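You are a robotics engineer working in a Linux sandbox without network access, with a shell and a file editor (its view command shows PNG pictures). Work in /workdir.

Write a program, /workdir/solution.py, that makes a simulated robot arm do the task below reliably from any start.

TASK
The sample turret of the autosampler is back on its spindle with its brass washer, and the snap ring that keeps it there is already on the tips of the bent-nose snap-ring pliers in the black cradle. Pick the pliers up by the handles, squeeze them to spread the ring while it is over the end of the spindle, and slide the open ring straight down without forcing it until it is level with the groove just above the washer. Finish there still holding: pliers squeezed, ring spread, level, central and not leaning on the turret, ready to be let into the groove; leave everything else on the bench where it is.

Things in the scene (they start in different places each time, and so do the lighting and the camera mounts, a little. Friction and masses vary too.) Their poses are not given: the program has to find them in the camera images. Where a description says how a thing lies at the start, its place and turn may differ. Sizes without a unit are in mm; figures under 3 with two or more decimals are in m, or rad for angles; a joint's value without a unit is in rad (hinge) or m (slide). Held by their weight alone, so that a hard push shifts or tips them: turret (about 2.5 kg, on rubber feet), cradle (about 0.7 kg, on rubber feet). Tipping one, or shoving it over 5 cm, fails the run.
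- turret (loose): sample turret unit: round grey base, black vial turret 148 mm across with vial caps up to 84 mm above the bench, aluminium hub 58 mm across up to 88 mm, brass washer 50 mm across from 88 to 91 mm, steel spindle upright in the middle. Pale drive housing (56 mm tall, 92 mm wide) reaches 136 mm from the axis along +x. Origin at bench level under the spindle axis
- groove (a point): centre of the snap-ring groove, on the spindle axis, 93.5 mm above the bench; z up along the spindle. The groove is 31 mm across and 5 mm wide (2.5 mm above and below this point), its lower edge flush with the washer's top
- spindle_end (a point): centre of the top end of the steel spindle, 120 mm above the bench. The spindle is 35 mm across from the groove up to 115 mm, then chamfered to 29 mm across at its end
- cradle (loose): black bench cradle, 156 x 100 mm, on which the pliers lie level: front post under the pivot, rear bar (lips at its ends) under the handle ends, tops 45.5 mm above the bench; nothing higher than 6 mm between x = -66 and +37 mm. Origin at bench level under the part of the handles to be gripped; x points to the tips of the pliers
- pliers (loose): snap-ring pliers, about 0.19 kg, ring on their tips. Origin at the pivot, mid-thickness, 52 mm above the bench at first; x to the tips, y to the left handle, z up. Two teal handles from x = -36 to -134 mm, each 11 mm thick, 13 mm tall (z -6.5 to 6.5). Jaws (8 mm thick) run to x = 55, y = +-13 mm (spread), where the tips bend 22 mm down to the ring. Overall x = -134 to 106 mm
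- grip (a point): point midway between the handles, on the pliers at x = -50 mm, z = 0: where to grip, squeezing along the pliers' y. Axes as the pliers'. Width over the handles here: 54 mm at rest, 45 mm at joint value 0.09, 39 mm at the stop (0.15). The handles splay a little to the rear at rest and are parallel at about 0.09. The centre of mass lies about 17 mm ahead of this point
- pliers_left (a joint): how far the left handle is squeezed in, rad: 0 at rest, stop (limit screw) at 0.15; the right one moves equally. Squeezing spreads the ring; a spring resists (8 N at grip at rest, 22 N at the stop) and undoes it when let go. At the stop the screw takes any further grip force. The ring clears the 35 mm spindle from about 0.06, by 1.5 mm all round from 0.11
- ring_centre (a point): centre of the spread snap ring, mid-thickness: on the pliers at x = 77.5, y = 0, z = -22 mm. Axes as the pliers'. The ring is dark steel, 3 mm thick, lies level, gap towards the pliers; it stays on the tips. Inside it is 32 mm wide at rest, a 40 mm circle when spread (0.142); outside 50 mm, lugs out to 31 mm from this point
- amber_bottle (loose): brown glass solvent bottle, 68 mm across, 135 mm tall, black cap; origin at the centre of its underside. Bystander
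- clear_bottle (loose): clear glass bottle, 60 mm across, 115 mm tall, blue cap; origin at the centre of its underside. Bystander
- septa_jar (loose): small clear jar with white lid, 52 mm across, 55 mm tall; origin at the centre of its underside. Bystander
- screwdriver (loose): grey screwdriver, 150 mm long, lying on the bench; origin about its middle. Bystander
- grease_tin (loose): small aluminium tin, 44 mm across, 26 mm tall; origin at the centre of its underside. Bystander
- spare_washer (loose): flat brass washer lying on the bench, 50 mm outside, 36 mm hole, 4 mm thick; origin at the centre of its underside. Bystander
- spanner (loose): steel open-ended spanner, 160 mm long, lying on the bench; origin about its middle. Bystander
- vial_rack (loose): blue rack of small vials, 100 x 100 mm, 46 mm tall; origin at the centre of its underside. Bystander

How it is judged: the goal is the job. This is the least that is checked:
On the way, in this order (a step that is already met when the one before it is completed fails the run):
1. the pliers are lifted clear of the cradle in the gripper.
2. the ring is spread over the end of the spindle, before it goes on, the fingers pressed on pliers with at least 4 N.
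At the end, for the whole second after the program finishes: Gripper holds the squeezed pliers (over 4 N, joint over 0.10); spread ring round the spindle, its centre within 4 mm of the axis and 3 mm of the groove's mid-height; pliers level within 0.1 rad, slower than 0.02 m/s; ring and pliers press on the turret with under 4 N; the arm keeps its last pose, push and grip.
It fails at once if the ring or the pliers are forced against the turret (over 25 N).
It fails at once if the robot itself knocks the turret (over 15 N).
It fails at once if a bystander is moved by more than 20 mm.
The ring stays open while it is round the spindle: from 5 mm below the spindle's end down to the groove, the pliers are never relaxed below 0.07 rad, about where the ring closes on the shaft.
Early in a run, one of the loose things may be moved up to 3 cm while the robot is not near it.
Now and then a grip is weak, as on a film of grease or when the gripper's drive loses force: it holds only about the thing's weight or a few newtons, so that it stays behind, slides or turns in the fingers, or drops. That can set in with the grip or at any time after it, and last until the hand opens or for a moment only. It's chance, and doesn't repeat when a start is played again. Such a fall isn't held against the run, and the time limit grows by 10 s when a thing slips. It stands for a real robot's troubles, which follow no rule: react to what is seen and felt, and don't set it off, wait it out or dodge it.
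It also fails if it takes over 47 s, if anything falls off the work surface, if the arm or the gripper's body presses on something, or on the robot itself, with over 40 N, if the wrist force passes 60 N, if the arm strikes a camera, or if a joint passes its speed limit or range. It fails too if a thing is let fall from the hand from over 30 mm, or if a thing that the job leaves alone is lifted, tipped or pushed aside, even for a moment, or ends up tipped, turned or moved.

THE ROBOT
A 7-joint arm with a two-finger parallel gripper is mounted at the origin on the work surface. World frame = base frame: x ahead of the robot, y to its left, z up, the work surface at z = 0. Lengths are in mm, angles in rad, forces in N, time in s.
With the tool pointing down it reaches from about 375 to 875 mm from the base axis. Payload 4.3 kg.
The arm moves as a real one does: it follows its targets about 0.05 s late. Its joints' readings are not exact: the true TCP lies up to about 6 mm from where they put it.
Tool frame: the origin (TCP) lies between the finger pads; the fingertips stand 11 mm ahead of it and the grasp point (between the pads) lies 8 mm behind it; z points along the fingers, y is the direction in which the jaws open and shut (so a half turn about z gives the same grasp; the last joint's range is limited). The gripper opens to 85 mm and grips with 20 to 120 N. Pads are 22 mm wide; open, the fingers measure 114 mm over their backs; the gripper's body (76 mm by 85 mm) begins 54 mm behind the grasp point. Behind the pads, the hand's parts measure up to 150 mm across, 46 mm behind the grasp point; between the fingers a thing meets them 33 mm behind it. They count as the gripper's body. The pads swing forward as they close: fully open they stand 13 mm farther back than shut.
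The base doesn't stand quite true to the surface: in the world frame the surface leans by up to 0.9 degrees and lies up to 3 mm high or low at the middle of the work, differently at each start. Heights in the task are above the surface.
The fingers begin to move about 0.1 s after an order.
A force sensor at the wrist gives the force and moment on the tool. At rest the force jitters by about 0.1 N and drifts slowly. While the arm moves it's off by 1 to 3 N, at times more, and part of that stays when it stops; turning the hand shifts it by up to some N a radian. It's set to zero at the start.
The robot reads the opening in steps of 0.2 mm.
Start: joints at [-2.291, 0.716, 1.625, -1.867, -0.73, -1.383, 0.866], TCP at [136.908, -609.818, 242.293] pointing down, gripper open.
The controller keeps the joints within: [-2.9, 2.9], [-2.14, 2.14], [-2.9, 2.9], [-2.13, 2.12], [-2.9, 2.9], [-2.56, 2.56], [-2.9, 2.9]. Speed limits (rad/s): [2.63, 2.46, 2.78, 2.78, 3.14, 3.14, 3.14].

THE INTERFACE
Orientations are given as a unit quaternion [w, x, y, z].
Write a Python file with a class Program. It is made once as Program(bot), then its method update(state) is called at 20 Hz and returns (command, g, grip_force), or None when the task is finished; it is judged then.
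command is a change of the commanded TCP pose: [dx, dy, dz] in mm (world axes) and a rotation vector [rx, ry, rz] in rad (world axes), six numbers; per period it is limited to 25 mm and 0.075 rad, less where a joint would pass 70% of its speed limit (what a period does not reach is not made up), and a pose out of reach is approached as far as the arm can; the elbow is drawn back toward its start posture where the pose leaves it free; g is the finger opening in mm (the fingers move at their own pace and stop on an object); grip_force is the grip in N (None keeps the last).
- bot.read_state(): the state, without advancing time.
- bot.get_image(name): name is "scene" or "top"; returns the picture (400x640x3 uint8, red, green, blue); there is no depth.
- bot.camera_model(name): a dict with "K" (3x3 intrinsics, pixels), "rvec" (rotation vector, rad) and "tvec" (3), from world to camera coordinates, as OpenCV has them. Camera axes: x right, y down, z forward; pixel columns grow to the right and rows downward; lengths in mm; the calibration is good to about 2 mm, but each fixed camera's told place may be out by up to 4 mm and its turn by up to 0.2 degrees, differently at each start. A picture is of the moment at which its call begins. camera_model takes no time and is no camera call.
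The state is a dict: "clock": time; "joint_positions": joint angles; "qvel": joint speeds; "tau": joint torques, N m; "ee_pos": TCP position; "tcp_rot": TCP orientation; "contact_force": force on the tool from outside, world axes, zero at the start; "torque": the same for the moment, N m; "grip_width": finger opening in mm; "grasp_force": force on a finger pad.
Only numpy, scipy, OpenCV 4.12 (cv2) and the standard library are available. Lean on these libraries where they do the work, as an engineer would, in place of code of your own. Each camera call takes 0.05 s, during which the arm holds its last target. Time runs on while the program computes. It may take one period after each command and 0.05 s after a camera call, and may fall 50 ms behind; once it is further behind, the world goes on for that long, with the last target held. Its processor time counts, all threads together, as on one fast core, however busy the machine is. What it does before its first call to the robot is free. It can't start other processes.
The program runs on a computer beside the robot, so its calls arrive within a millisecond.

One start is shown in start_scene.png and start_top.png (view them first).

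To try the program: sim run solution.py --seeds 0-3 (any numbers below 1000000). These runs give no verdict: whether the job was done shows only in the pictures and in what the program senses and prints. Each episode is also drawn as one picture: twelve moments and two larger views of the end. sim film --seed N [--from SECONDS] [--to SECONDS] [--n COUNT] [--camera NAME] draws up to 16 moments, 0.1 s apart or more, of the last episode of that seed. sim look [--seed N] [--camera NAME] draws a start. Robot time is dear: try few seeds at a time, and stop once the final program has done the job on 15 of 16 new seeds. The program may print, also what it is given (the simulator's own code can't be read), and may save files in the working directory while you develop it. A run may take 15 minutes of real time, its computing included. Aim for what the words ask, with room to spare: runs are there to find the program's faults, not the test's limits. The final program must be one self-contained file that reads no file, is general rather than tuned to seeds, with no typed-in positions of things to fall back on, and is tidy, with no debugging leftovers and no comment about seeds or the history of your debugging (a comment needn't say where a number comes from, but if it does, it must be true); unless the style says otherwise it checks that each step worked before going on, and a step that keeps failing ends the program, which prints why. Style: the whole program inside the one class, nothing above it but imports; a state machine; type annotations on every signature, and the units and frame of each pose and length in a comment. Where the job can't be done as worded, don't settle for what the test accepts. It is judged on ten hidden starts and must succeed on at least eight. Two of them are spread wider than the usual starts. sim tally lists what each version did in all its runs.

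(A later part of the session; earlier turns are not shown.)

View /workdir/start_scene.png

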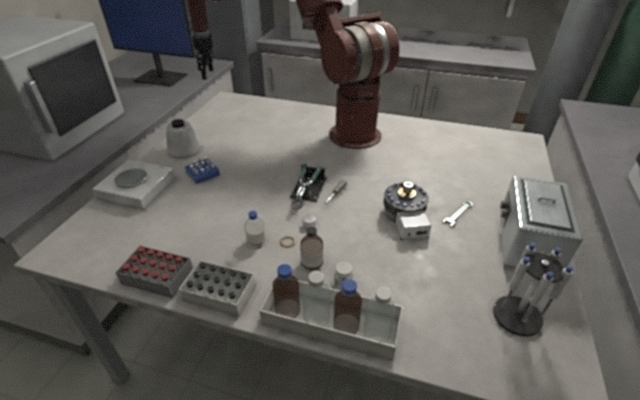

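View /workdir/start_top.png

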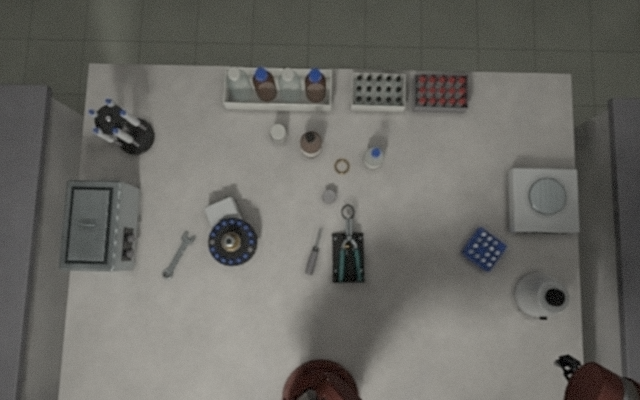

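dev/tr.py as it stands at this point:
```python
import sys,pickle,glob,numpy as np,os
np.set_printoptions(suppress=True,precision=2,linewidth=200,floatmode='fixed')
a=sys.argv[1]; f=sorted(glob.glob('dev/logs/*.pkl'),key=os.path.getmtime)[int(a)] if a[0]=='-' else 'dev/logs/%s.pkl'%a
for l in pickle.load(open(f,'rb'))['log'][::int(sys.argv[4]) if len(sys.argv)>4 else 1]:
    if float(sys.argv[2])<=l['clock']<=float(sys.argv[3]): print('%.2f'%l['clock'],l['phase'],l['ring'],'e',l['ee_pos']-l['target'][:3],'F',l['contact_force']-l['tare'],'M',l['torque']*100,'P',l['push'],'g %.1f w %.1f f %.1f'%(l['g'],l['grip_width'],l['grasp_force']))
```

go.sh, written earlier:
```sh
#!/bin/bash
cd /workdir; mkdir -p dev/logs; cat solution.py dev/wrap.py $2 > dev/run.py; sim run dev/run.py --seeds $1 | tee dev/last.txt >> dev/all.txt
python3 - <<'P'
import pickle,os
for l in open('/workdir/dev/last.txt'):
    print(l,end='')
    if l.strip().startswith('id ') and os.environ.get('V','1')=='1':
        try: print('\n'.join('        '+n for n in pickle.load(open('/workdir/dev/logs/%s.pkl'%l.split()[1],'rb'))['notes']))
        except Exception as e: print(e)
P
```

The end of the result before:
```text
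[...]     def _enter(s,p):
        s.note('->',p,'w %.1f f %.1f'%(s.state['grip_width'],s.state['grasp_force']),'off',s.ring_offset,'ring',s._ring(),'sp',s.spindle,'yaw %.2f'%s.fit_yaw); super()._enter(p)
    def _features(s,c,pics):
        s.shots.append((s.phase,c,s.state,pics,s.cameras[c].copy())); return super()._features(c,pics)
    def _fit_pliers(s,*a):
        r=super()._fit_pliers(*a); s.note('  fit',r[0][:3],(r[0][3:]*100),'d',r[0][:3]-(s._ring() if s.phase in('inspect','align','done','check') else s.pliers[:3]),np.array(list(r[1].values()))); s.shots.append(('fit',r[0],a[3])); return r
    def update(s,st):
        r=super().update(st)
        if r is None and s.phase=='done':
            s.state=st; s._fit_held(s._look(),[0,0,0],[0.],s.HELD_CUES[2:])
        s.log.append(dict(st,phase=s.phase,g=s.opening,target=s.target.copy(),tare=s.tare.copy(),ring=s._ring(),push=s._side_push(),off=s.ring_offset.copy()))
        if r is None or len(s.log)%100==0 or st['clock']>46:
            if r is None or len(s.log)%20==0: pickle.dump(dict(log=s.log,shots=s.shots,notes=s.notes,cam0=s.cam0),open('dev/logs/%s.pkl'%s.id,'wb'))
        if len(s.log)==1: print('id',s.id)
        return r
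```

```bash
cd /workdir && dev/go.sh 7 dev/inj.py
```

```text
seed 7: stopped at 47.00 s: out of time (47.0 s, 1.57 s of it while the program computed)
  peaks (forces smoothed over 0.04 s; joint_speed as a share of its limit): {'wrist_N': 8.36, 'joint_speed': 0.43}
  printed:
    id 224879_22331
        0.00 -> survey w 85.4 f 0.0 off [0. 0. 0.] ring [ 163.85 -730.11  228.81] sp [0. 0.] yaw 0.00
        0.25   fit [647.38 218.88  30.  ] [-1.38  0.    0.  ] d [647.38 218.88  30.  ] [1.02 1.07]
        0.25   fit [646.34 217.67  36.12] [-1.63  0.    0.  ] d [646.34 217.67  36.12] [1.02 1.06 0.61 1.08]
        0.25 -> reach w 84.9 f 0.0 off [0. 0. 0.] ring [ 163.86 -730.12  228.83] sp [ 569.03 -196.51] yaw 0.00
        4.78 -> grip w 84.9 f 0.0 off [0. 0. 0.] ring [646.67 217.09 162.53] sp [ 569.03 -196.51] yaw 0.00
        10.32 -> lift w 49.6 f 11.5 off [0. 0. 0.] ring [646.69 220.62  37.29] sp [ 569.03 -196.51] yaw 0.00
        11.47 -> inspect w 49.6 f 11.5 off [0. 0. 0.] ring [647.09 221.66 164.43] sp [ 569.03 -196.51] yaw 0.00
        13.08 -> slipped w 54.1 f 7.2 off [0. 0. 0.] ring [567.82 -64.36 166.57] sp [ 555.83 -203.57] yaw -1.10
        13.73 -> withdraw w 49.6 f 10.2 off [0. 0. 0.] ring [557.96 -72.94 165.44] sp [ 555.83 -203.57] yaw -1.10
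        13.73 -> inspect w 49.6 f 10.2 off [0. 0. 0.] ring [557.96 -72.94 165.44] sp [ 555.83 -203.57] yaw -1.10
        14.91   fit [525.89 -73.72 148.95] [-110.     35.28    0.  ] d [-34.39  -3.67 -17.06] [-0.01 -0.02  0.49]
        16.93   fit [623.66  19.71 180.82] [-110.     18.89    0.  ] d [22.6  29.54 14.73] [ 0.45  0.06 -0.02]
        16.93 -> put_back w 49.6 f 10.3 off [0. 0. 0.] ring [601.06  -9.84 166.09] sp [ 555.75 -203.42] yaw -1.10
        19.47 -> stand_clear w 49.4 f 0.0 off [0. 0. 0.] ring [705.25 220.75 186.19] sp [ 555.75 -203.42] yaw -1.10
        21.77 -> survey w 84.9 f 0.0 off [0. 0. 0.] ring [ 633.23 -257.57  227.37] sp [ 555.75 -203.42] yaw -1.10
        22.02   fit [592.11 199.71  30.  ] [-96.19   0.     0.  ] d [-54.23 -17.96  -6.12] [0.58 0.74]
        22.02   fit [594.59 200.99  15.98] [-97.45   0.     0.  ] d [-51.75 -16.68 -20.14] [0.59 0.72 0.25 0.05]
        22.02   fit [594.63 200.85  18.42] [-98.92 -11.64   2.77] d [-51.72 -16.82 -17.7 ] [0.61 0.74 0.46 0.12]
        22.02 -> reach w 84.9 f 0.0 off [0. 0. 0.] ring [ 633.48 -257.26  227.37] sp [ 555.75 -203.42] yaw -1.10
        24.85 -> grip w 84.9 f 0.0 off [0. 0. 0.] ring [593.87 205.32 176.68] sp [ 555.75 -203.42] yaw -1.10
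        31.35 -> lift w 49.6 f 13.5 off [0. 0. 0.] ring [595.63 204.67  19.02] sp [ 555.75 -203.42] yaw -1.10
        32.65 -> inspect w 49.6 f 13.4 off [0. 0. 0.] ring [596.1  204.3  178.39] sp [ 555.75 -203.42] yaw -1.10
        35.68   fit [556.56 -85.35 182.89] [-109.94  -11.8     0.  ] d [ -3.15 -15.04  17.67] [1.15 0.04 0.63]
        35.68   fit [559.5  -86.63 165.22] [-109.94   -9.72    0.  ] d [ -0.21 -16.32  -0.  ] [1.14]
        35.68 -> align w 49.6 f 13.4 off [ -0.21 -16.32  -0.  ] ring [559.5  -86.63 165.22] sp [ 555.53 -203.59] yaw -1.10
        37.55   fit [ 548.09 -195.8   182.77] [-110.14   -2.25    0.  ] d [-6.99  8.93 -0.  ] [-0.04  0.53]
        37.55 -> spread w 49.6 f 13.4 off [ -0.21 -16.32  -0.  ] ring [ 555.07 -204.73  182.77] sp [ 555.7  -203.45] yaw -1.10
        39.82 -> thread w 36.9 f 98.6 off [ -0.21 -16.32  -2.7 ] ring [ 555.66 -204.06  130.84] sp [ 555.7  -203.45] yaw -1.10
        42.27 -> seat w 36.9 f 98.6 off [ -0.21 -16.32  -2.7 ] ring [ 555.7  -203.08  106.68] sp [ 555.7  -203.45] yaw -1.10
        45.57 -> check w 36.9 f 98.6 off [ -0.21 -16.32  -2.7 ] ring [ 556.05 -203.13   83.46] sp [ 555.7  -203.45] yaw -1.10
    13.7 s, slipped: the pliers have moved in the fingers
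    16.9 s, inspect: the pliers are not seen where the hand should hold them
    19.5 s, put_back: the pliers have dropped
    42.3 s, thread: no time left to centre by touch; the ring runs free on the shaft
    45.6 s, seat: the washer is not felt: the pliers may be turning in the fingers
seed 7 drawn, picture: /workdir/pics/film_50_7.png
1 run
```

View /workdir/pics/film_50_7.png

```bash
cd /workdir && cat dev/show.py; python3 dev/show.py -1; python3 dev/tr.py -1 12.4 14.0 1 | cut -c1-40,130-; python3 dev/tr.py -1 39.5 46 3
```

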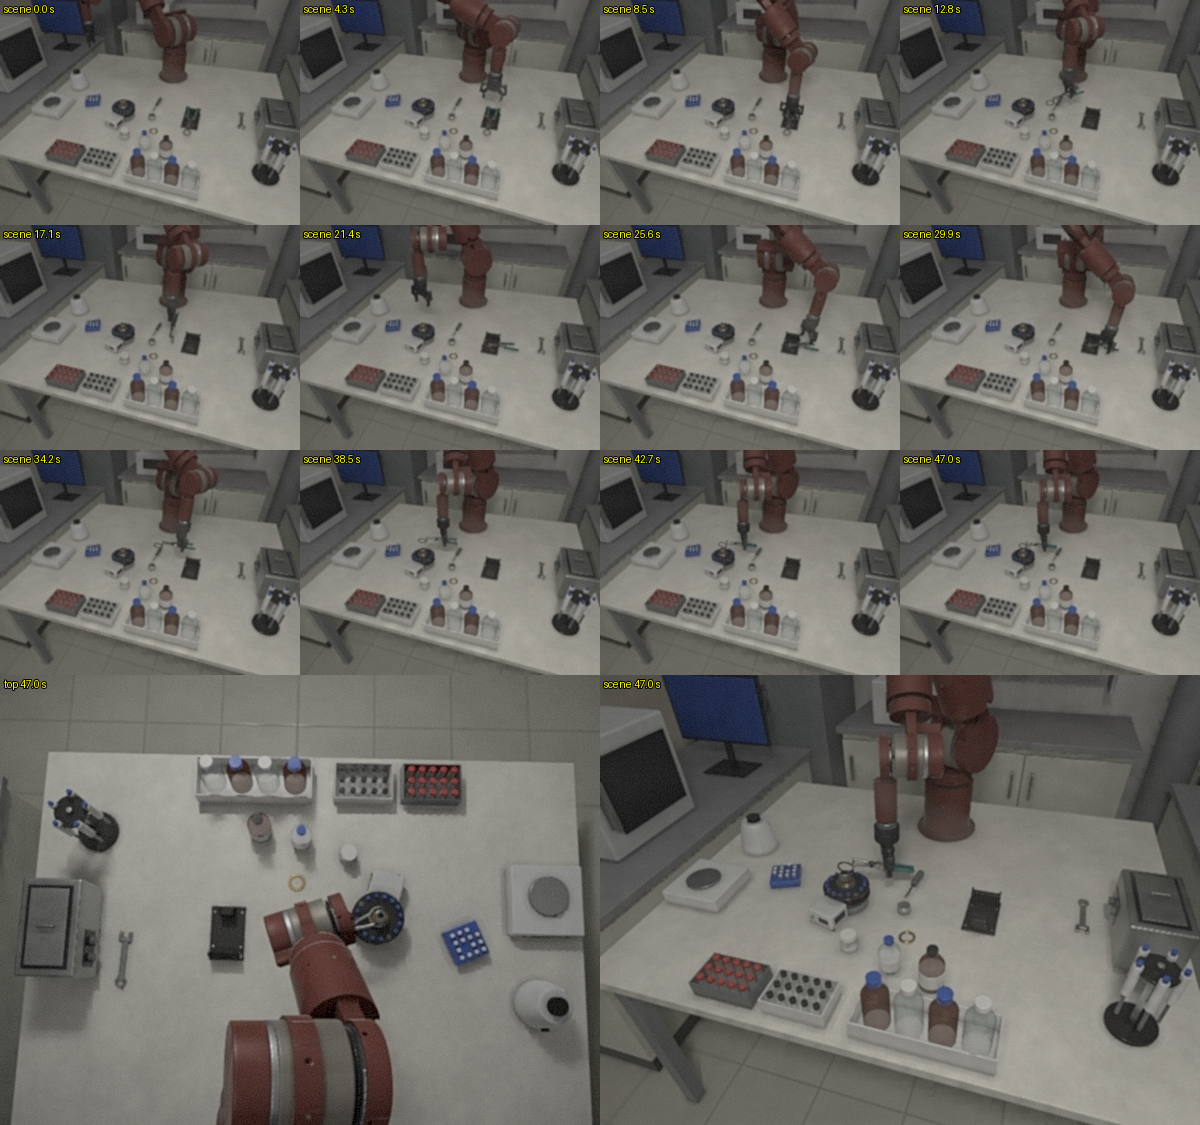

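```text
import sys,pickle,glob,numpy as np,cv2,os
sys.path.insert(0,'.')
from solution import Program
from scipy.spatial.transform import Rotation as R
tiles=[]
for a in sys.argv[1:]:
  f=sorted(glob.glob('dev/logs/*.pkl'),key=os.path.getmtime)[int(a)] if a[0]=='-' else 'dev/logs/%s.pkl'%a
  d=pickle.load(open(f,'rb')); cur={}
  for s in d['shots']:
    if s[0]!='fit': cur[s[1]]=s; continue
    X=R.from_euler('ZYX',s[1][3:]).apply(np.vstack(Program._pliers_shape(s[2]))[np.r_[20:40,80:100]])+s[1][:3]; c=[]
    for n in('top','scene'):
        P=d['cam0'][n] if False else ([t for t in d['shots'] if t[0]!='fit' and t[1]==n][-1][4]); h=X@P[:,:3].T+P[:,3]; uv=h[:,:2]/h[:,2:]; u,v=uv.mean(0).astype(int)
        I=cv2.copyMakeBorder(np.mean(cur[n][3],0),50,50,50,50,0)
        I=cv2.resize(I[v:v+100,u:u+100],None,fx=3.8,fy=3.8,interpolation=cv2.INTER_CUBIC); I*=220/np.percentile(I,90)
        for p in (uv-[u-50,v-50]+.5)*3.8-.5: cv2.circle(I,tuple(np.round(p).astype(int)),1,(255,0,0),-1)
        cv2.putText(I,cur[n][0]+' %.1f'%cur[n][2]['clock'],(5,20),0,.6,(255,255,0),2); c.append(I)
    tiles.append(np.vstack(c))
while len(tiles)%5: tiles.append(tiles[0]*0)
cv2.imwrite('dev/a.png',np.clip(np.vstack([np.hstack(tiles[i:i+5]) for i in range(0,len(tiles),5)]),0,255)[...,::-1].astype(np.uint8))
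12.43 inspect [639.86 114.53 163.93] e [ f 11.5
12.48 inspect [636.41  96.92 164.21] e [ f 11.5
12.53 inspect [632.16  78.92 164.50] e [ f 11.5
12.58 inspect [627.11  60.92 164.76] e [ f 11.5
12.63 inspect [621.42  43.30 165.06] e [ f 11.5
12.68 inspect [615.17  26.35 165.34] e [9.6 f 11.5
12.73 inspect [608.56  10.32 165.62] e [ f 11.5
12.78 inspect [601.77  -4.52 165.87] e [9.6 f 11.5
12.83 inspect [595.03 -18.02 166.12] e [9.6 f 11.5
12.88 inspect [588.46 -30.18 166.31] e [ f 11.5
12.93 inspect [582.31 -40.98 166.45] e [ f 11.5
12.98 inspect [576.72 -50.37 166.56] e [ f 11.5
13.03 inspect [571.84 -58.24 166.61] e [ f 11.5
13.08 slipped [567.82 -64.36 166.57] e [ f 7.2
13.13 slipped [564.69 -68.74 166.41] e [4.5 f 2.5
13.18 slipped [562.34 -71.44 166.15] e [4.5 f 2.2
13.23 slipped [560.66 -72.75 165.86] e [4.5 f 2.1
13.28 slipped [559.47 -73.24 165.57] e [4.5 f 2.2
13.33 slipped [558.62 -73.37 165.35] e [4.5 f 2.6
13.38 slipped [558.03 -73.49 165.22] e [ f 9.8
13.43 slipped [557.87 -73.42 165.20] e [9.6 f 9.9
13.48 slipped [557.89 -73.19 165.23] e [9.6 f 10.3
13.53 slipped [557.91 -73.03 165.24] e [ f 10.5
13.58 slipped [557.94 -72.93 165.30] e [ f 10.5
13.63 slipped [557.95 -72.91 165.33] e [ f 10.4
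13.68 slipped [557.97 -72.90 165.39] e [ f 10.1
13.73 inspect [557.97 -73.03 165.58] e [ f 10.2
39.62 spread [ 555.69 -204.08  130.87] e [ 0.07 -0.57  0.45] F [-0.19  0.30  0.01] M [ 3.98  1.57 -0.26] P [0.03 0.01] g 24.0 w 36.9 f 98.6
39.77 spread [ 555.69 -204.08  130.88] e [ 0.07 -0.57  0.45] F [-0.08  0.04  0.17] M [3.94 2.01 0.35] P [0.00 0.01] g 24.0 w 36.9 f 98.6
39.92 thread [ 555.35 -204.00  130.62] e [-0.19 -0.46  1.30] F [-0.32 -0.29  0.35] M [ 3.60  3.59 -0.33] P [-0.08 -0.02] g 24.0 w 36.9 f 98.6
40.07 thread [ 556.77 -203.82  130.73] e [ 1.07 -0.32  2.64] F [ 0.26 -0.13  0.68] M [4.30 1.08 0.36] P [0.05 0.02] g 24.0 w 36.9 f 98.6
40.22 thread [ 556.03 -204.33  128.85] e [ 0.46 -0.76  2.25] F [0.37 0.10 0.50] M [3.14 1.90 0.01] P [ 0.01 -0.04] g 24.0 w 36.9 f 98.6
40.37 thread [ 555.81 -203.39  126.00] e [0.14 0.10 1.14] F [-0.06 -0.68 -0.19] M [ 3.09  1.90 -0.40] P [ 0.01 -0.04] g 24.0 w 36.9 f 98.6
40.52 thread [ 556.01 -202.82  124.16] e [0.26 0.62 0.86] F [-0.09 -0.41 -0.33] M [ 3.37  2.23 -0.08] P [-0.01 -0.03] g 24.0 w 36.9 f 98.6
40.67 thread [ 556.11 -203.08  122.93] e [0.40 0.38 1.07] F [-0.36 -0.30 -0.29] M [2.86 1.66 0.05] P [ 0.02 -0.06] g 24.0 w 36.9 f 98.6
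40.82 thread [ 555.88 -203.14  121.34] e [0.17 0.33 1.00] F [ 0.38  0.27 -0.03] M [3.24 2.41 0.07] P [-0.02 -0.04] g 24.0 w 36.9 f 98.6
40.97 thread [ 555.52 -203.08  119.59] e [-0.19  0.38  0.79] F [ 0.12 -0.24 -0.33] M [3.12 2.30 0.31] P [-0.01 -0.04] g 24.0 w 36.9 f 98.6
41.12 thread [ 555.63 -203.08  118.12] e [-0.07  0.38  0.82] F [ 0.08 -0.53  0.19] M [ 3.03  1.59 -0.23] P [ 0.02 -0.05] g 24.0 w 36.9 f 98.6
41.27 thread [ 555.77 -203.10  116.70] e [0.06 0.36 0.88] F [-0.29 -0.29  0.67] M [ 3.31  2.08 -0.10] P [-0.00 -0.03] g 24.0 w 36.9 f 98.6
41.42 thread [ 555.88 -203.11  115.27] e [0.18 0.35 0.94] F [-0.06 -0.24  0.19] M [ 3.54  2.12 -0.23] P [-0.01 -0.02] g 24.0 w 36.9 f 98.6
41.57 thread [ 555.98 -203.12  113.82] e [0.28 0.35 0.98] F [-0.69 -0.39  0.19] M [ 4.09  3.12 -0.12] P [-0.06  0.01] g 24.0 w 36.9 f 98.6
41.72 thread [ 556.06 -203.13  112.34] e [0.37 0.34 1.00] F [-0.04 -0.14 -0.21] M [4.26 0.75 0.30] P [0.06 0.01] g 24.0 w 36.9 f 98.6
41.87 thread [ 555.50 -203.09  110.58] e [-0.20  0.37  0.79] F [ 0.26 -0.27 -0.20] M [ 3.28  2.29 -0.06] P [-0.01 -0.04] g 24.0 w 36.9 f 98.6
42.02 thread [ 555.52 -203.10  109.09] e [-0.18  0.36  0.79] F [-0.10 -0.20 -0.80] M [ 3.91  2.65 -0.24] P [-0.03 -0.00] g 24.0 w 36.9 f 98.6
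42.17 thread [ 555.63 -203.11  107.65] e [-0.07  0.35  0.84] F [-0.01 -0.48  0.07] M [ 4.19  1.48 -0.32] P [0.03 0.01] g 24.0 w 36.9 f 98.6
42.32 seat [ 555.72 -203.10  106.18] e [0.02 0.36 0.87] F [-0.15 -0.49 -0.15] M [ 2.53  2.07 -0.36] P [-0.00 -0.07] g 24.0 w 36.9 f 98.6
42.47 seat [ 555.81 -203.13  104.73] e [0.11 0.34 0.91] F [-0.24  0.12 -0.43] M [ 3.57  2.64 -0.23] P [-0.03 -0.02] g 24.0 w 36.9 f 98.6
42.62 seat [ 555.90 -203.12  103.27] e [0.20 0.35 0.94] F [ 0.24  0.18 -0.16] M [ 3.44  2.01 -0.18] P [ 0.00 -0.03] g 24.0 w 36.9 f 98.6
42.77 seat [ 555.98 -203.14  101.81] e [0.28 0.33 0.97] F [-0.41  0.33  0.09] M [3.41 2.45 0.26] P [-0.02 -0.03] g 24.0 w 36.9 f 98.6
42.92 seat [ 556.05 -203.13  100.35] e [0.36 0.34 1.01] F [-0.34 -0.35 -0.12] M [ 3.79  2.33 -0.49] P [-0.02 -0.01] g 24.0 w 36.9 f 98.6
43.07 seat [ 555.72 -203.11   98.70] e [0.02 0.36 0.88] F [-0.16 -0.17  0.75] M [ 3.40  2.11 -0.03] P [-0.01 -0.03] g 24.0 w 36.9 f 98.6
43.22 seat [ 555.39 -203.11   97.16] e [-0.31  0.35  0.27] F [ 0.14  0.28 -0.03] M [4.16 2.17 0.39] P [-0.01  0.01] g 24.0 w 36.9 f 98.6
43.37 seat [ 555.50 -203.01   96.37] e [-0.21  0.44  0.39] F [-0.29  0.01  0.07] M [3.67 2.35 0.39] P [-0.02 -0.02] g 24.0 w 36.9 f 98.6
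43.52 seat [ 555.64 -203.08   95.65] e [-0.08  0.37  0.54] F [-0.15 -0.39  0.10] M [2.88 3.00 0.26] P [-0.05 -0.06] g 24.0 w 36.9 f 98.6
43.67 seat [ 555.58 -203.16   94.70] e [-0.12  0.31  0.49] F [-0.30  0.36 -1.01] M [4.47 2.59 0.27] P [-0.03  0.03] g 24.0 w 36.9 f 98.6
43.82 seat [ 555.61 -203.10   93.75] e [-0.09  0.36  0.44] F [ 0.21 -0.01  0.06] M [ 4.32  2.13 -0.07] P [-0.01  0.02] g 24.0 w 36.9 f 98.6
43.97 seat [ 555.67 -203.08   92.88] e [-0.04  0.38  0.47] F [ 0.02 -0.13 -0.54] M [4.02 2.43 0.29] P [-0.02  0.00] g 24.0 w 36.9 f 98.6
44.12 seat [ 555.71 -203.10   92.02] e [0.01 0.36 0.51] F [-0.25 -0.17 -0.08] M [ 3.81  1.68 -0.05] P [ 0.02 -0.01] g 24.0 w 36.9 f 98.6
44.27 seat [ 555.76 -203.10   91.13] e [0.06 0.36 0.52] F [ 0.12 -0.23 -0.03] M [3.39 1.11 0.51] P [ 0.05 -0.03] g 24.0 w 36.9 f 98.6
44.42 seat [ 555.78 -203.12   90.25] e [0.08 0.35 0.53] F [0.03 0.08 0.45] M [ 2.96  2.02 -0.52] P [-0.00 -0.05] g 24.0 w 36.9 f 98.6
44.57 seat [ 555.80 -203.13   89.35] e [0.10 0.34 0.53] F [ 0.17 -0.38 -0.10] M [ 4.38  1.81 -0.11] P [0.01 0.02] g 24.0 w 36.9 f 98.6
44.72 seat [ 555.85 -203.11   88.46] e [0.15 0.35 0.54] F [-0.06 -0.13 -0.51] M [ 3.95  2.01 -0.09] P [ 0.00 -0.00] g 24.0 w 36.9 f 98.6
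44.87 seat [ 555.87 -203.12   87.59] e [0.17 0.34 0.56] F [-0.18  0.16  0.27] M [3.52 1.90 0.40] P [ 0.01 -0.02] g 24.0 w 36.9 f 98.6
45.02 seat [ 555.94 -203.12   86.71] e [0.24 0.34 0.58] F [-0.23 -0.00 -0.27] M [ 3.17  1.49 -1.17] P [ 0.03 -0.04] g 24.0 w 36.9 f 98.6
45.17 seat [ 555.95 -203.13   85.82] e [0.25 0.33 0.59] F [ 0.10 -0.23 -0.37] M [ 3.10  2.24 -0.46] P [-0.01 -0.04] g 24.0 w 36.9 f 98.6
45.32 seat [ 555.99 -203.13   84.94] e [0.29 0.34 0.60] F [ 0.03 -0.05  0.03] M [3.57 1.75 0.21] P [ 0.01 -0.02] g 24.0 w 36.9 f 98.6
45.47 seat [ 556.01 -203.13   84.04] e [0.32 0.33 0.61] F [-0.24 -0.61  0.31] M [ 3.60  2.21 -0.01] P [-0.01 -0.02] g 24.0 w 36.9 f 98.6
45.62 check [ 556.05 -203.14   83.17] e [ 0.36  0.33 -0.00] F [ 0.24 -0.30 -0.11] M [3.21 1.63 0.07] P [ 0.02 -0.04] g 24.0 w 36.9 f 98.6
45.77 check [ 555.95 -203.18   82.98] e [ 0.27  0.29 -0.64] F [ 0.13 -0.01 -0.20] M [3.98 1.35 0.03] P [ 0.03 -0.00] g 24.0 w 36.9 f 98.6
45.92 check [ 555.94 -203.15   82.97] e [ 0.25  0.32 -1.81] F [ 0.27  0.07 -0.08] M [4.69 1.36 0.27] P [0.03 0.04] g 24.0 w 36.9 f 98.6
```

```bash
cd /workdir && python3 dev/tr.py -1 16.9 19.6 2 | cut -c1-200; cat dev/off4.py | head -30
```

View /workdir/dev/a.png

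```text
17.27 put_back [600.27 -10.03 165.65] e [ 0.21 -0.05 -0.53] F [ 0.30 -0.11 -0.10] M [-2.05 -0.15  0.45] P [-0.01  0.02] g 49.5 w 49.6 f 10.3
17.37 put_back [600.02 -10.66 166.09] e [ 0.00 -0.64 -5.55] F [0.72 0.27 0.28] M [ 3.83 -3.23 -0.26] P [0.15 0.32] g 49.5 w 49.6 f 10.3
17.47 put_back [597.13 -13.37 169.13] e [ -3.00  -3.39 -12.14] F [ 0.16 -1.74 -1.77] M [-5.21 -1.14  0.89] P [ 0.04 -0.14] g 49.5 w 49.6 f 10.4
17.57 put_back [594.63 -13.18 177.66] e [ -5.29  -3.14 -13.64] F [-0.62 -0.28 -1.80] M [-2.99  4.71  0.59] P [-0.25 -0.03] g 49.5 w 49.6 f 10.4
17.67 put_back [598.12 -11.08 191.77] e [-1.81 -1.02 -7.30] F [0.74 0.16 0.90] M [-0.14 -0.39 -0.45] P [0.01 0.12] g 49.5 w 49.6 f 10.3
17.77 put_back [601.99 -10.01 203.50] e [2.01 0.06 1.10] F [1.13 0.89 1.06] M [ 0.25 -3.37 -0.16] P [0.16 0.14] g 49.5 w 49.6 f 10.3
17.87 put_back [602.52 -10.23 206.91] e [ 2.56 -0.16  4.29] F [ 0.24  0.14 -0.17] M [-1.66 -0.28 -0.31] P [0.00 0.04] g 49.5 w 49.6 f 10.3
17.97 put_back [602.69 -10.05 206.25] e [ 2.38 -0.78  3.98] F [ 0.78 -0.13  0.18] M [-2.28  0.11 -0.43] P [-0.02  0.01] g 49.5 w 49.6 f 10.4
18.07 put_back [602.99  -8.30 204.54] e [ 1.11 -1.83  3.06] F [ 0.53 -0.16  0.38] M [-3.42 -0.18 -0.68] P [-0.00 -0.05] g 49.5 w 49.6 f 10.3
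18.17 put_back [605.88  -4.48 202.98] e [-1.09 -4.49  2.24] F [ 0.20  0.24 -0.28] M [-5.04  1.35 -0.80] P [-0.08 -0.13] g 49.5 w 49.6 f 10.3
18.27 put_back [612.41   2.97 201.59] e [-3.27 -7.73  1.65] F [ 1.11 -1.30  0.92] M [-4.82 -2.29 -0.08] P [ 0.10 -0.12] g 49.5 w 49.6 f 10.4
18.37 put_back [620.48  14.99 198.96] e [ -6.79 -10.75   0.44] F [-1.45  0.74 -0.35] M [-4.43  1.12  0.28] P [-0.07 -0.10] g 49.5 w 49.6 f 10.3
18.47 put_back [631.71  31.69 196.39] e [ -9.30 -13.47  -0.42] F [-1.37  0.57  0.95] M [-4.06  1.17  0.51] P [-0.07 -0.08] g 49.5 w 49.6 f 10.3
18.57 put_back [646.52  53.63 194.90] e [ -9.13 -14.81  -0.14] F [-2.05  0.91 -0.15] M [-3.29 -1.23 -0.56] P [ 0.05 -0.04] g 49.5 w 49.6 f 10.4
18.67 put_back [661.41  79.60 193.36] e [ -8.34 -15.01   0.17] F [ 1.82  1.04 -2.11] M [-2.08 -3.85  0.65] P [0.18 0.02] g 49.5 w 49.6 f 10.4
18.77 put_back [674.30 107.66 191.43] e [ -7.76 -14.44   0.07] F [ 0.73 -1.22 -0.68] M [-0.22 -3.07 -0.36] P [0.14 0.11] g 49.5 w 49.6 f 10.4
18.87 put_back [684.64 135.75 189.38] e [ -7.10 -13.16  -0.29] F [1.54 0.01 2.95] M [ 1.06 -3.15 -0.02] P [0.15 0.18] g 49.5 w 49.6 f 10.4
18.97 put_back [692.34 161.57 187.52] e [ -6.20 -11.43  -0.74] F [-0.17 -2.90  3.69] M [-81.02  20.20   4.02] P [-1.03 -3.97] g 49.5 w 49.6 f 11.2
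19.07 put_back [697.56 183.05 186.08] e [-5.21 -9.66 -1.11] F [ 2.12 -8.17 10.75] M [-188.89   -2.92   13.99] P [ 0.13 -9.42] g 49.5 w 49.6 f 4.8
19.17 put_back [700.76 201.07 184.88] e [-4.29 -5.98 -1.63] F [ 1.91 -0.71  1.28] M [2.37 0.59 0.62] P [-0.04  0.24] g 49.5 w 49.4 f 0.0
19.27 put_back [702.16 213.57 184.19] e [-3.87 -2.34 -1.97] F [-0.39 -0.20  2.73] M [4.08 1.04 0.60] P [-0.07  0.33] g 49.5 w 49.4 f 0.0
19.37 put_back [703.71 219.66 184.82] e [-2.61 -0.03 -1.46] F [-0.19  0.35  1.53] M [2.41 1.58 0.23] P [-0.09  0.24] g 49.5 w 49.4 f 0.0
19.47 stand_clear [705.25 220.75 186.19] e [-1.13  0.26 -0.41] F [-0.61 -0.14  1.78] M [0.53 0.87 0.53] P [-0.06  0.15] g 85.0 w 49.4 f 0.0
19.57 stand_clear [706.70 219.73 187.80] e [ 0.29 -0.54  0.87] F [-0.29  0.19  1.83] M [0.06 2.18 0.53] P [-0.12  0.13] g 85.0 w 49.4 f 0.0
import sys; sys.path.insert(0,'dev')
from off import *
for sd,i in ids.items():
    d,p=load(i); S=[s for s in d['shots'] if s[0]!='fit']; out=[]
    for a,b in zip(S[::2],S[1::2]):
        if a[0] not in('survey','reach'): continue
        v={s[1]:p._features(s[1],s[3]) for s in (a,b)}
        if a[0]=='survey':
            first=not p.first_view
            if first: p._register_turret(v); p.first_view=v
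            p.pliers=p._find_pliers(v,first); p.survey_view=v
            if first:
                p.fit_yaw=p._choose_fit_yaw(); out.append('dist %d yaw %.2f'%(np.linalg.norm((lambda q:q[:3]+p._tcp_to_ring(p._rotation(q)))(p._inspection_poses()[0])[:2]-p.spindle),p.fit_yaw))
                alt=p._find_pliers(v,False); out.append('alt %s'%(alt-p.pliers)[2:5])
            else: out.append(p.pliers)
        else:
            r=[p._likeness(v)]
            for sh in [(1,0),(0,1),(2,0),(0,2),(3,0)]:   # picture shifted by whole pixels, about 3 mm each
                r.append(p._likeness({'scene':{'grey':np.roll(v['scene']['grey'],sh,(0,1))}}))
            out.append(np.array(r))
    print(sd,*out)
```

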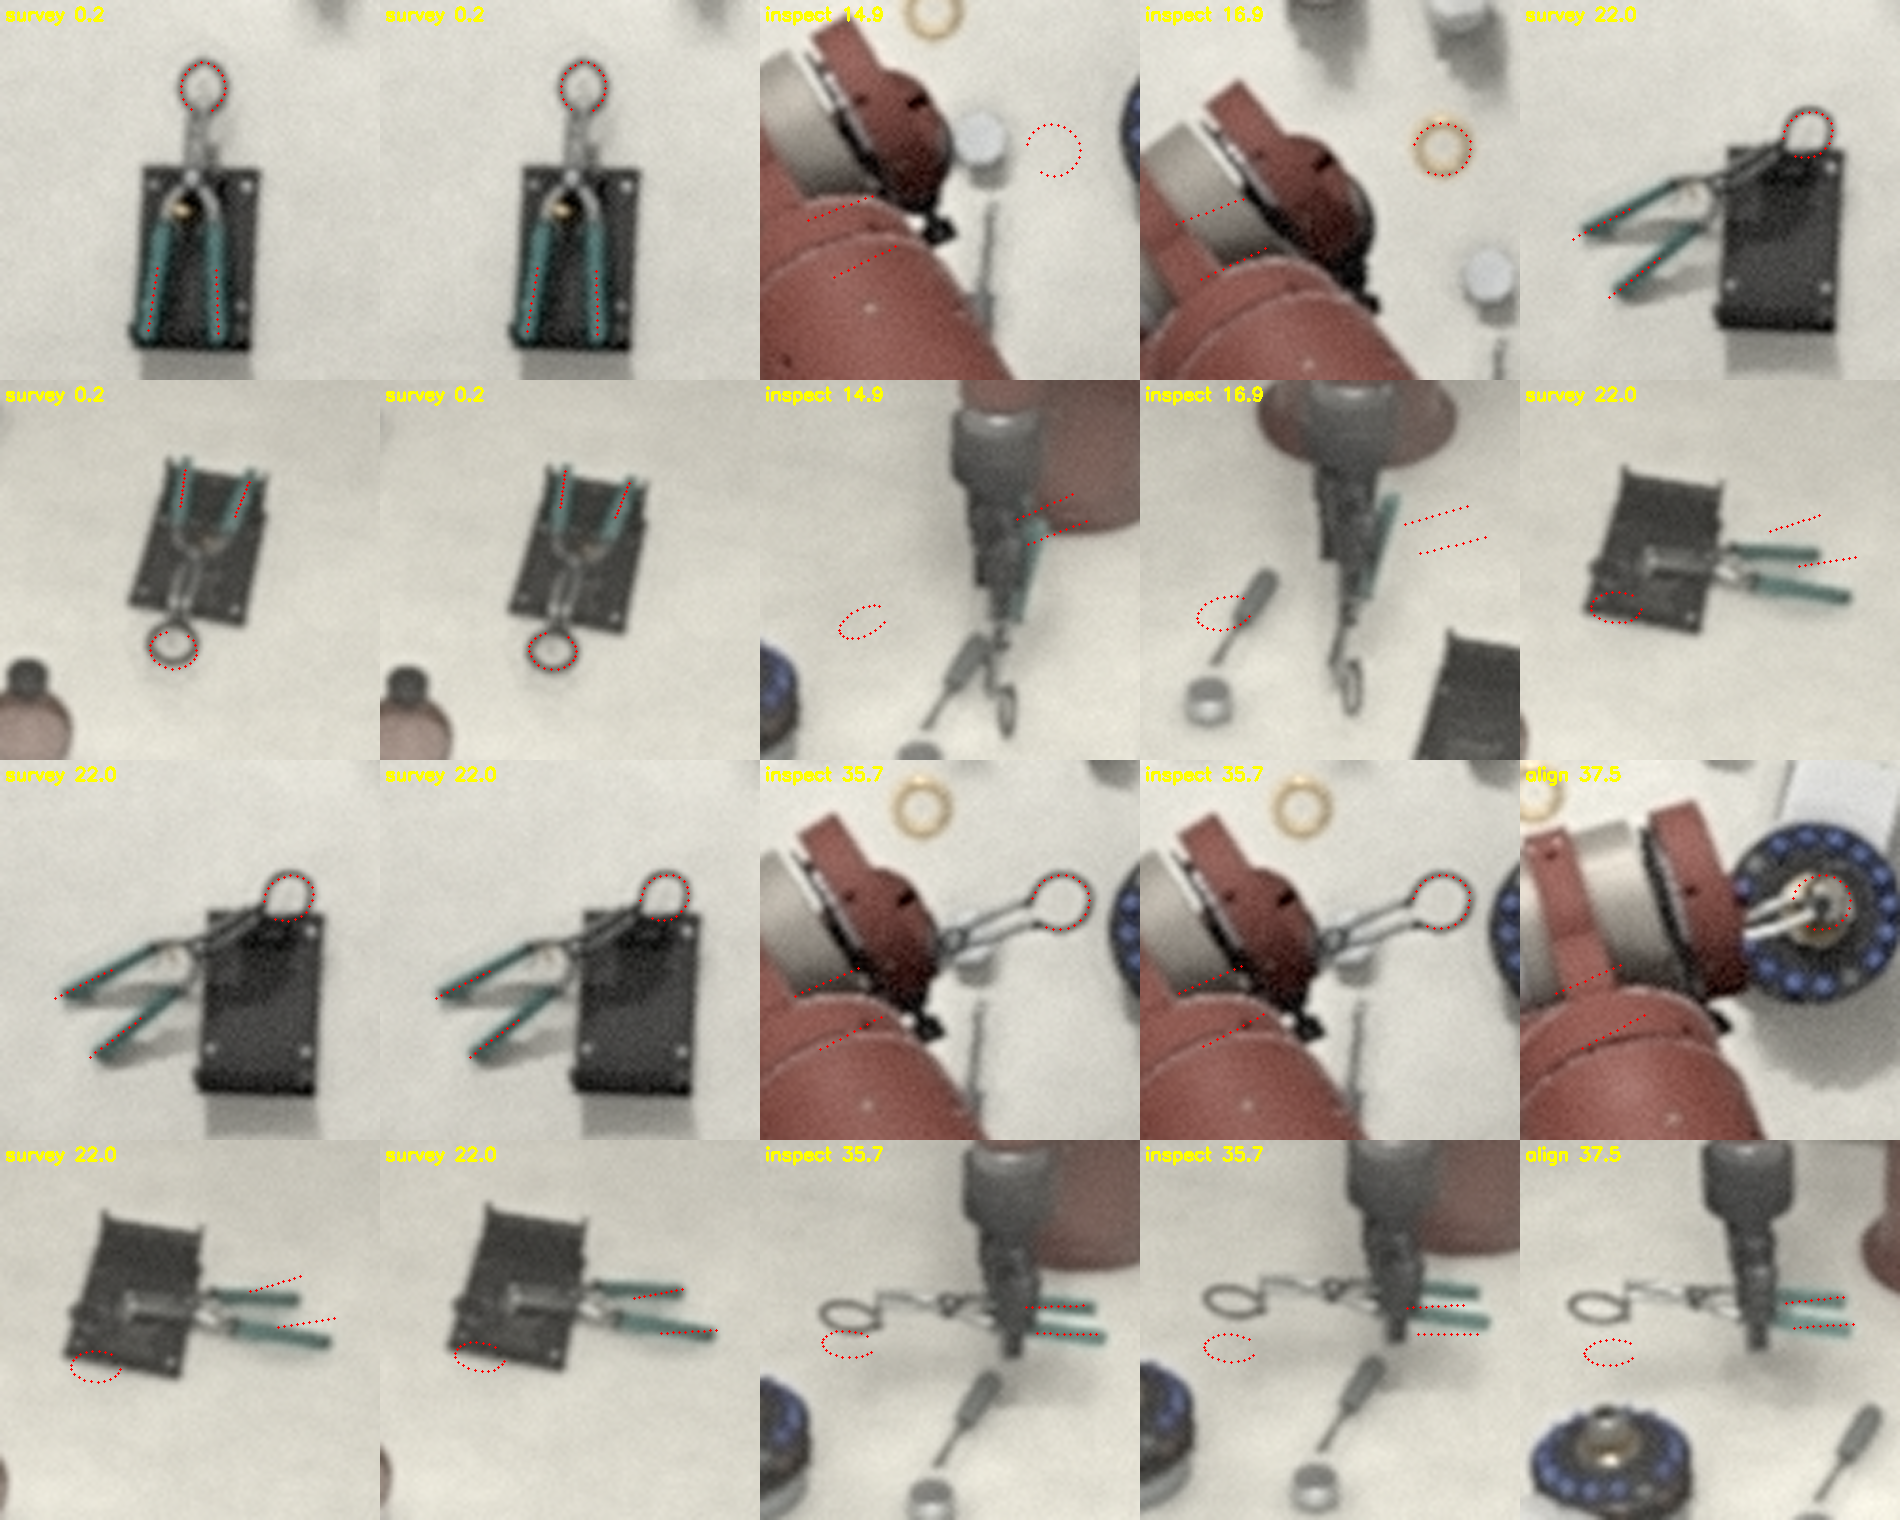

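```bash
cd /workdir && cat dev/off.py; cat > dev/off5.py <<'E'
import sys,glob,os,time; sys.path.insert(0,'dev')
from off import *
fs=sorted(glob.glob('dev/logs/*.pkl'),key=os.path.getmtime)[-34:]
for f in fs:
    i=os.path.basename(f)[:-4]
    try: d,p=load(i)
    except Exception as e: print(i,e); continue
    S=[s for s in d['shots'] if s[0]!='fit']
    fin=d['log'][-1]
    ins=[(a,b) for a,b in zip(S[::2],S[1::2]) if a[0]=='inspect']
    if len(ins)<2: continue
    a,b=ins[-1]
    for s in (a,b): p.cameras[s[1]]=s[4]
    v={s[1]:p._features(s[1],s[3]) for s in (a,b)}
    p.state=a[2]; p.ring_offset=np.zeros(3); r0=p._ring()
    o,mo=p._fit_held(v,[24,24,15],np.arange(-0.07,0.4,0.07),p.HELD_CUES)
    t=time.process_time()
    w,mw=p._fit_held(v,[24,24,15],np.arange(-0.28,0.4,0.07),p.HELD_CUES); t=time.process_time()-t
    h,mh=p._fit_held(v,[24,24,15],np.arange(-0.28,0.4,0.07),p.HELD_CUES[::2])
    print(i,fin['phase'],'old',o[:3]-r0,'%.2f'%o[4],np.array(list(mo.values())),'wide-old',(w-o)[[0,1,2,4]],'handles-wide',(h-w)[[0,1,2,4]],'t %.2f'%t)
E
python3 dev/off5.py
```

```text
import sys,pickle,glob,numpy as np,time,re,cv2
sys.path.insert(0,'.')
from solution import Program
np.set_printoptions(suppress=True,precision=2,linewidth=250)
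ids={}
for l in open('dev/all.txt'):
    m=re.match(r'seed (\d+): ',l)
    if m: sd=int(m[1])
    if l.strip().startswith('id '): ids[sd]=l.split()[1]
class Bot:
    def __init__(s,d): s.d=d; s.i=0
    def camera_model(s,n): return dict(K=np.eye(3),rvec=np.zeros(3),tvec=np.zeros(3))
    def read_state(s): return s.d['log'][0]
def load(i,cls=Program):
    d=pickle.load(open('dev/logs/%s.pkl'%i,'rb')); p=cls(Bot(d)); p.cameras={n:c.copy() for n,c in d['cam0'].items()}; return d,p
if __name__=='__main__':
  of=np.minimum; T=[]
  for sd,i in ids.items():
    d,p=load(i); v={s[1]:p._features(s[1],s[3]) for s in d['shots'][:2]}; out=[]
    def mn(a,b):
        if getattr(a,'ndim',0)==2 and a.shape[0]>60 and a.shape==np.shape(b) and a.shape[1]>60: out.append((a[25:-25,25:-25].max(),b[25:-25,25:-25].max(),of(a,b)[25:-25,25:-25].max(),np.percentile(of(a,b)[25:-25,25:-25],80)))
        return of(a,b)
    np.minimum=mn; ok=p._register_turret(v); np.minimum=of
    sh=np.linalg.lstsq(p.cameras['scene'][:,:2],p.cameras['scene'][:,3]-d['cam0']['scene'][:,3],rcond=None)[0]
    p.first_view=v; p.pliers=p._find_pliers(v,True); p.fit_yaw=p._choose_fit_yaw(); ip=p._inspection_poses()
    print(sd,p.spindle,'shift',sh,np.array(out).ravel()*100,p.pliers[:4],'yaw %.2f'%p.fit_yaw,[(q[:3]+p._tcp_to_ring(p._rotation(q)))[:2].round() for q in ip])
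    for s in d['shots'][:2]:
        u,w=p._pixels(s[1],np.r_[p.spindle,83]).astype(int); T.append(cv2.resize(np.hstack([np.mean(s[3],0)[w-30:w+30,u-30:u+30]*1.4,np.dstack([v[s[1]]['blue'][w-30:w+30,u-30:u+30]*1500]*3)]),None,fx=3,fy=3,interpolation=cv2.INTER_CUBIC))
  T=T[1::2]
  while len(T)%5: T.append(T[0]*0)
  cv2.imwrite('dev/a.png',np.clip(np.vstack([np.hstack(T[i:i+5]) for i in range(0,len(T),5)]),0,255)[...,::-1].astype(np.uint8))
222448_23694 grip old [ 12.35  -0.68 -10.38] 0.12 [1.11 0.13 0.82] wide-old [0. 0. 0. 0.] handles-wide [  0.71   1.18 -10.21   0.06] t 0.69
222581_26112 done old [ 4.13 -5.37 -0.75] 0.03 [1.07 0.55 0.88] wide-old [0. 0. 0. 0.] handles-wide [-0.18 -0.54  4.51 -0.03] t 0.60
222669_27552 done old [ 8.74  2.75 -5.08] 0.03 [1.11 0.7  0.59] wide-old [0. 0. 0. 0.] handles-wide [ 0.27 -0.83 -6.94  0.04] t 0.65
222668_27551 done old [10.43 -3.64 -2.28] 0.03 [1.14 0.64 0.66] wide-old [0. 0. 0. 0.] handles-wide [ 0.14 -0.95  2.25 -0.01] t 0.68
222669_27555 failed old [15.06 -5.5   0.12] 0.05 [0.89 0.75 0.72] wide-old [0. 0. 0. 0.] handles-wide [-0.65 -2.53 17.77 -0.1 ] t 0.41
222979_557 done old [ 9.97 -4.32 -3.2 ] 0.08 [1.07 0.11 0.92] wide-old [0. 0. 0. 0.] handles-wide [-0.52 -0.5   6.34 -0.04] t 0.46
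223062_2201 done old [14.7  -6.34  1.79] 0.04 [0.89 0.77 0.75] wide-old [0. 0. 0. 0.] handles-wide [-0.69 -2.94 21.83 -0.13] t 0.62
223062_2207 done old [ 0.66 -7.2  -4.6 ] 0.01 [1.02 0.66 0.43] wide-old [0. 0. 0. 0.] handles-wide [  3.05  -1.62 -28.5    0.16] t 0.75
223062_2200 done old [ 0.81  1.17 -1.91] -0.00 [1.01 0.63 1.25] wide-old [0. 0. 0. 0.] handles-wide [ 0.21 -0.79  1.65 -0.01] t 0.67
223081_4055 done old [-0.61 -4.9  -5.11] 0.01 [1.07 0.81 1.15] wide-old [0. 0. 0. 0.] handles-wide [-0.64 -0.04  4.81 -0.03] t 0.69
223135_7297 done old [ 4.84 -3.43 -3.5 ] 0.02 [0.99 1.   1.12] wide-old [0. 0. 0. 0.] handles-wide [-5.83 -5.82 49.52 -0.29] t 0.74
223142_7835 done old [ 7.23 -9.18 -1.26] 0.03 [1.08 0.79 1.45] wide-old [0. 0. 0. 0.] handles-wide [ 0.29 -0.05 -2.    0.01] t 0.69
223321_15788 done old [ 3.07 -0.75 -6.22] 0.02 [0.98 0.8  1.03] wide-old [0. 0. 0. 0.] handles-wide [-0.16  0.73 -1.25  0.01] t 0.59
223436_18015 done old [ 1.51 -3.24 -1.66] 0.02 [1.12 0.76 0.47] wide-old [0. 0. 0. 0.] handles-wide [  1.21  -1.06 -10.51   0.06] t 0.66
223568_20874 done old [ 5.32 -4.37 -7.97] 0.08 [1.11 0.91 0.71] wide-old [0. 0. 0. 0.] handles-wide [ 0.3   0.09 -1.37  0.01] t 0.68
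223647_22709 done old [13.08  0.92  0.22] 0.04 [1.12 0.86 0.86] wide-old [0. 0. 0. 0.] handles-wide [-0.82 -1.41 10.53 -0.06] t 0.71
223828_24598 done old [ 1.08 -4.52 -8.13] 0.06 [1.1  0.93 0.72] wide-old [0. 0. 0. 0.] handles-wide [-1.09  0.4   5.33 -0.03] t 0.74
223937_26645 done old [  4.34  -3.26 -16.06] 0.14 [1.11 0.92 0.7 ] wide-old [0. 0. 0. 0.] handles-wide [-0.51 -0.11  2.94 -0.02] t 0.69
224030_28495 done old [ 6.85 -6.97 -0.96] 0.03 [1.11 0.9  0.7 ] wide-old [0. 0. 0. 0.] handles-wide [-1.31  0.04  7.16 -0.04] t 0.66
224354_13596 seat old [ 8.17 12.34 16.14] -0.00 [1.05 0.8  0.95] wide-old [0. 0. 0. 0.] handles-wide [-1.39 -0.03  7.84 -0.05] t 0.70
224479_16029 done old [ 13.86 -13.8    0.3 ] 0.04 [0.86 0.83 0.98] wide-old [0. 0. 0. 0.] handles-wide [-0.06  0.26 -0.69  0.  ] t 0.70
224661_18316 done old [  9.67 -11.77  -0.43] 0.04 [0.9  0.87 0.99] wide-old [0. 0. 0. 0.] handles-wide [  0.58   1.9  -18.92   0.11] t 0.70
224754_20635 done old [-1.16  8.2   3.98] -0.00 [1.15 0.46 0.62] wide-old [0. 0. 0. 0.] handles-wide [ 0.57 -0.18 -5.95  0.03] t 0.72
224879_22331 check old [ -3.15 -15.04  17.67] -0.12 [1.15 0.04 0.63] wide-old [-3.08  0.98 25.08 -0.14] handles-wide [ 0.33  0.02 -3.3   0.02] t 0.66
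```

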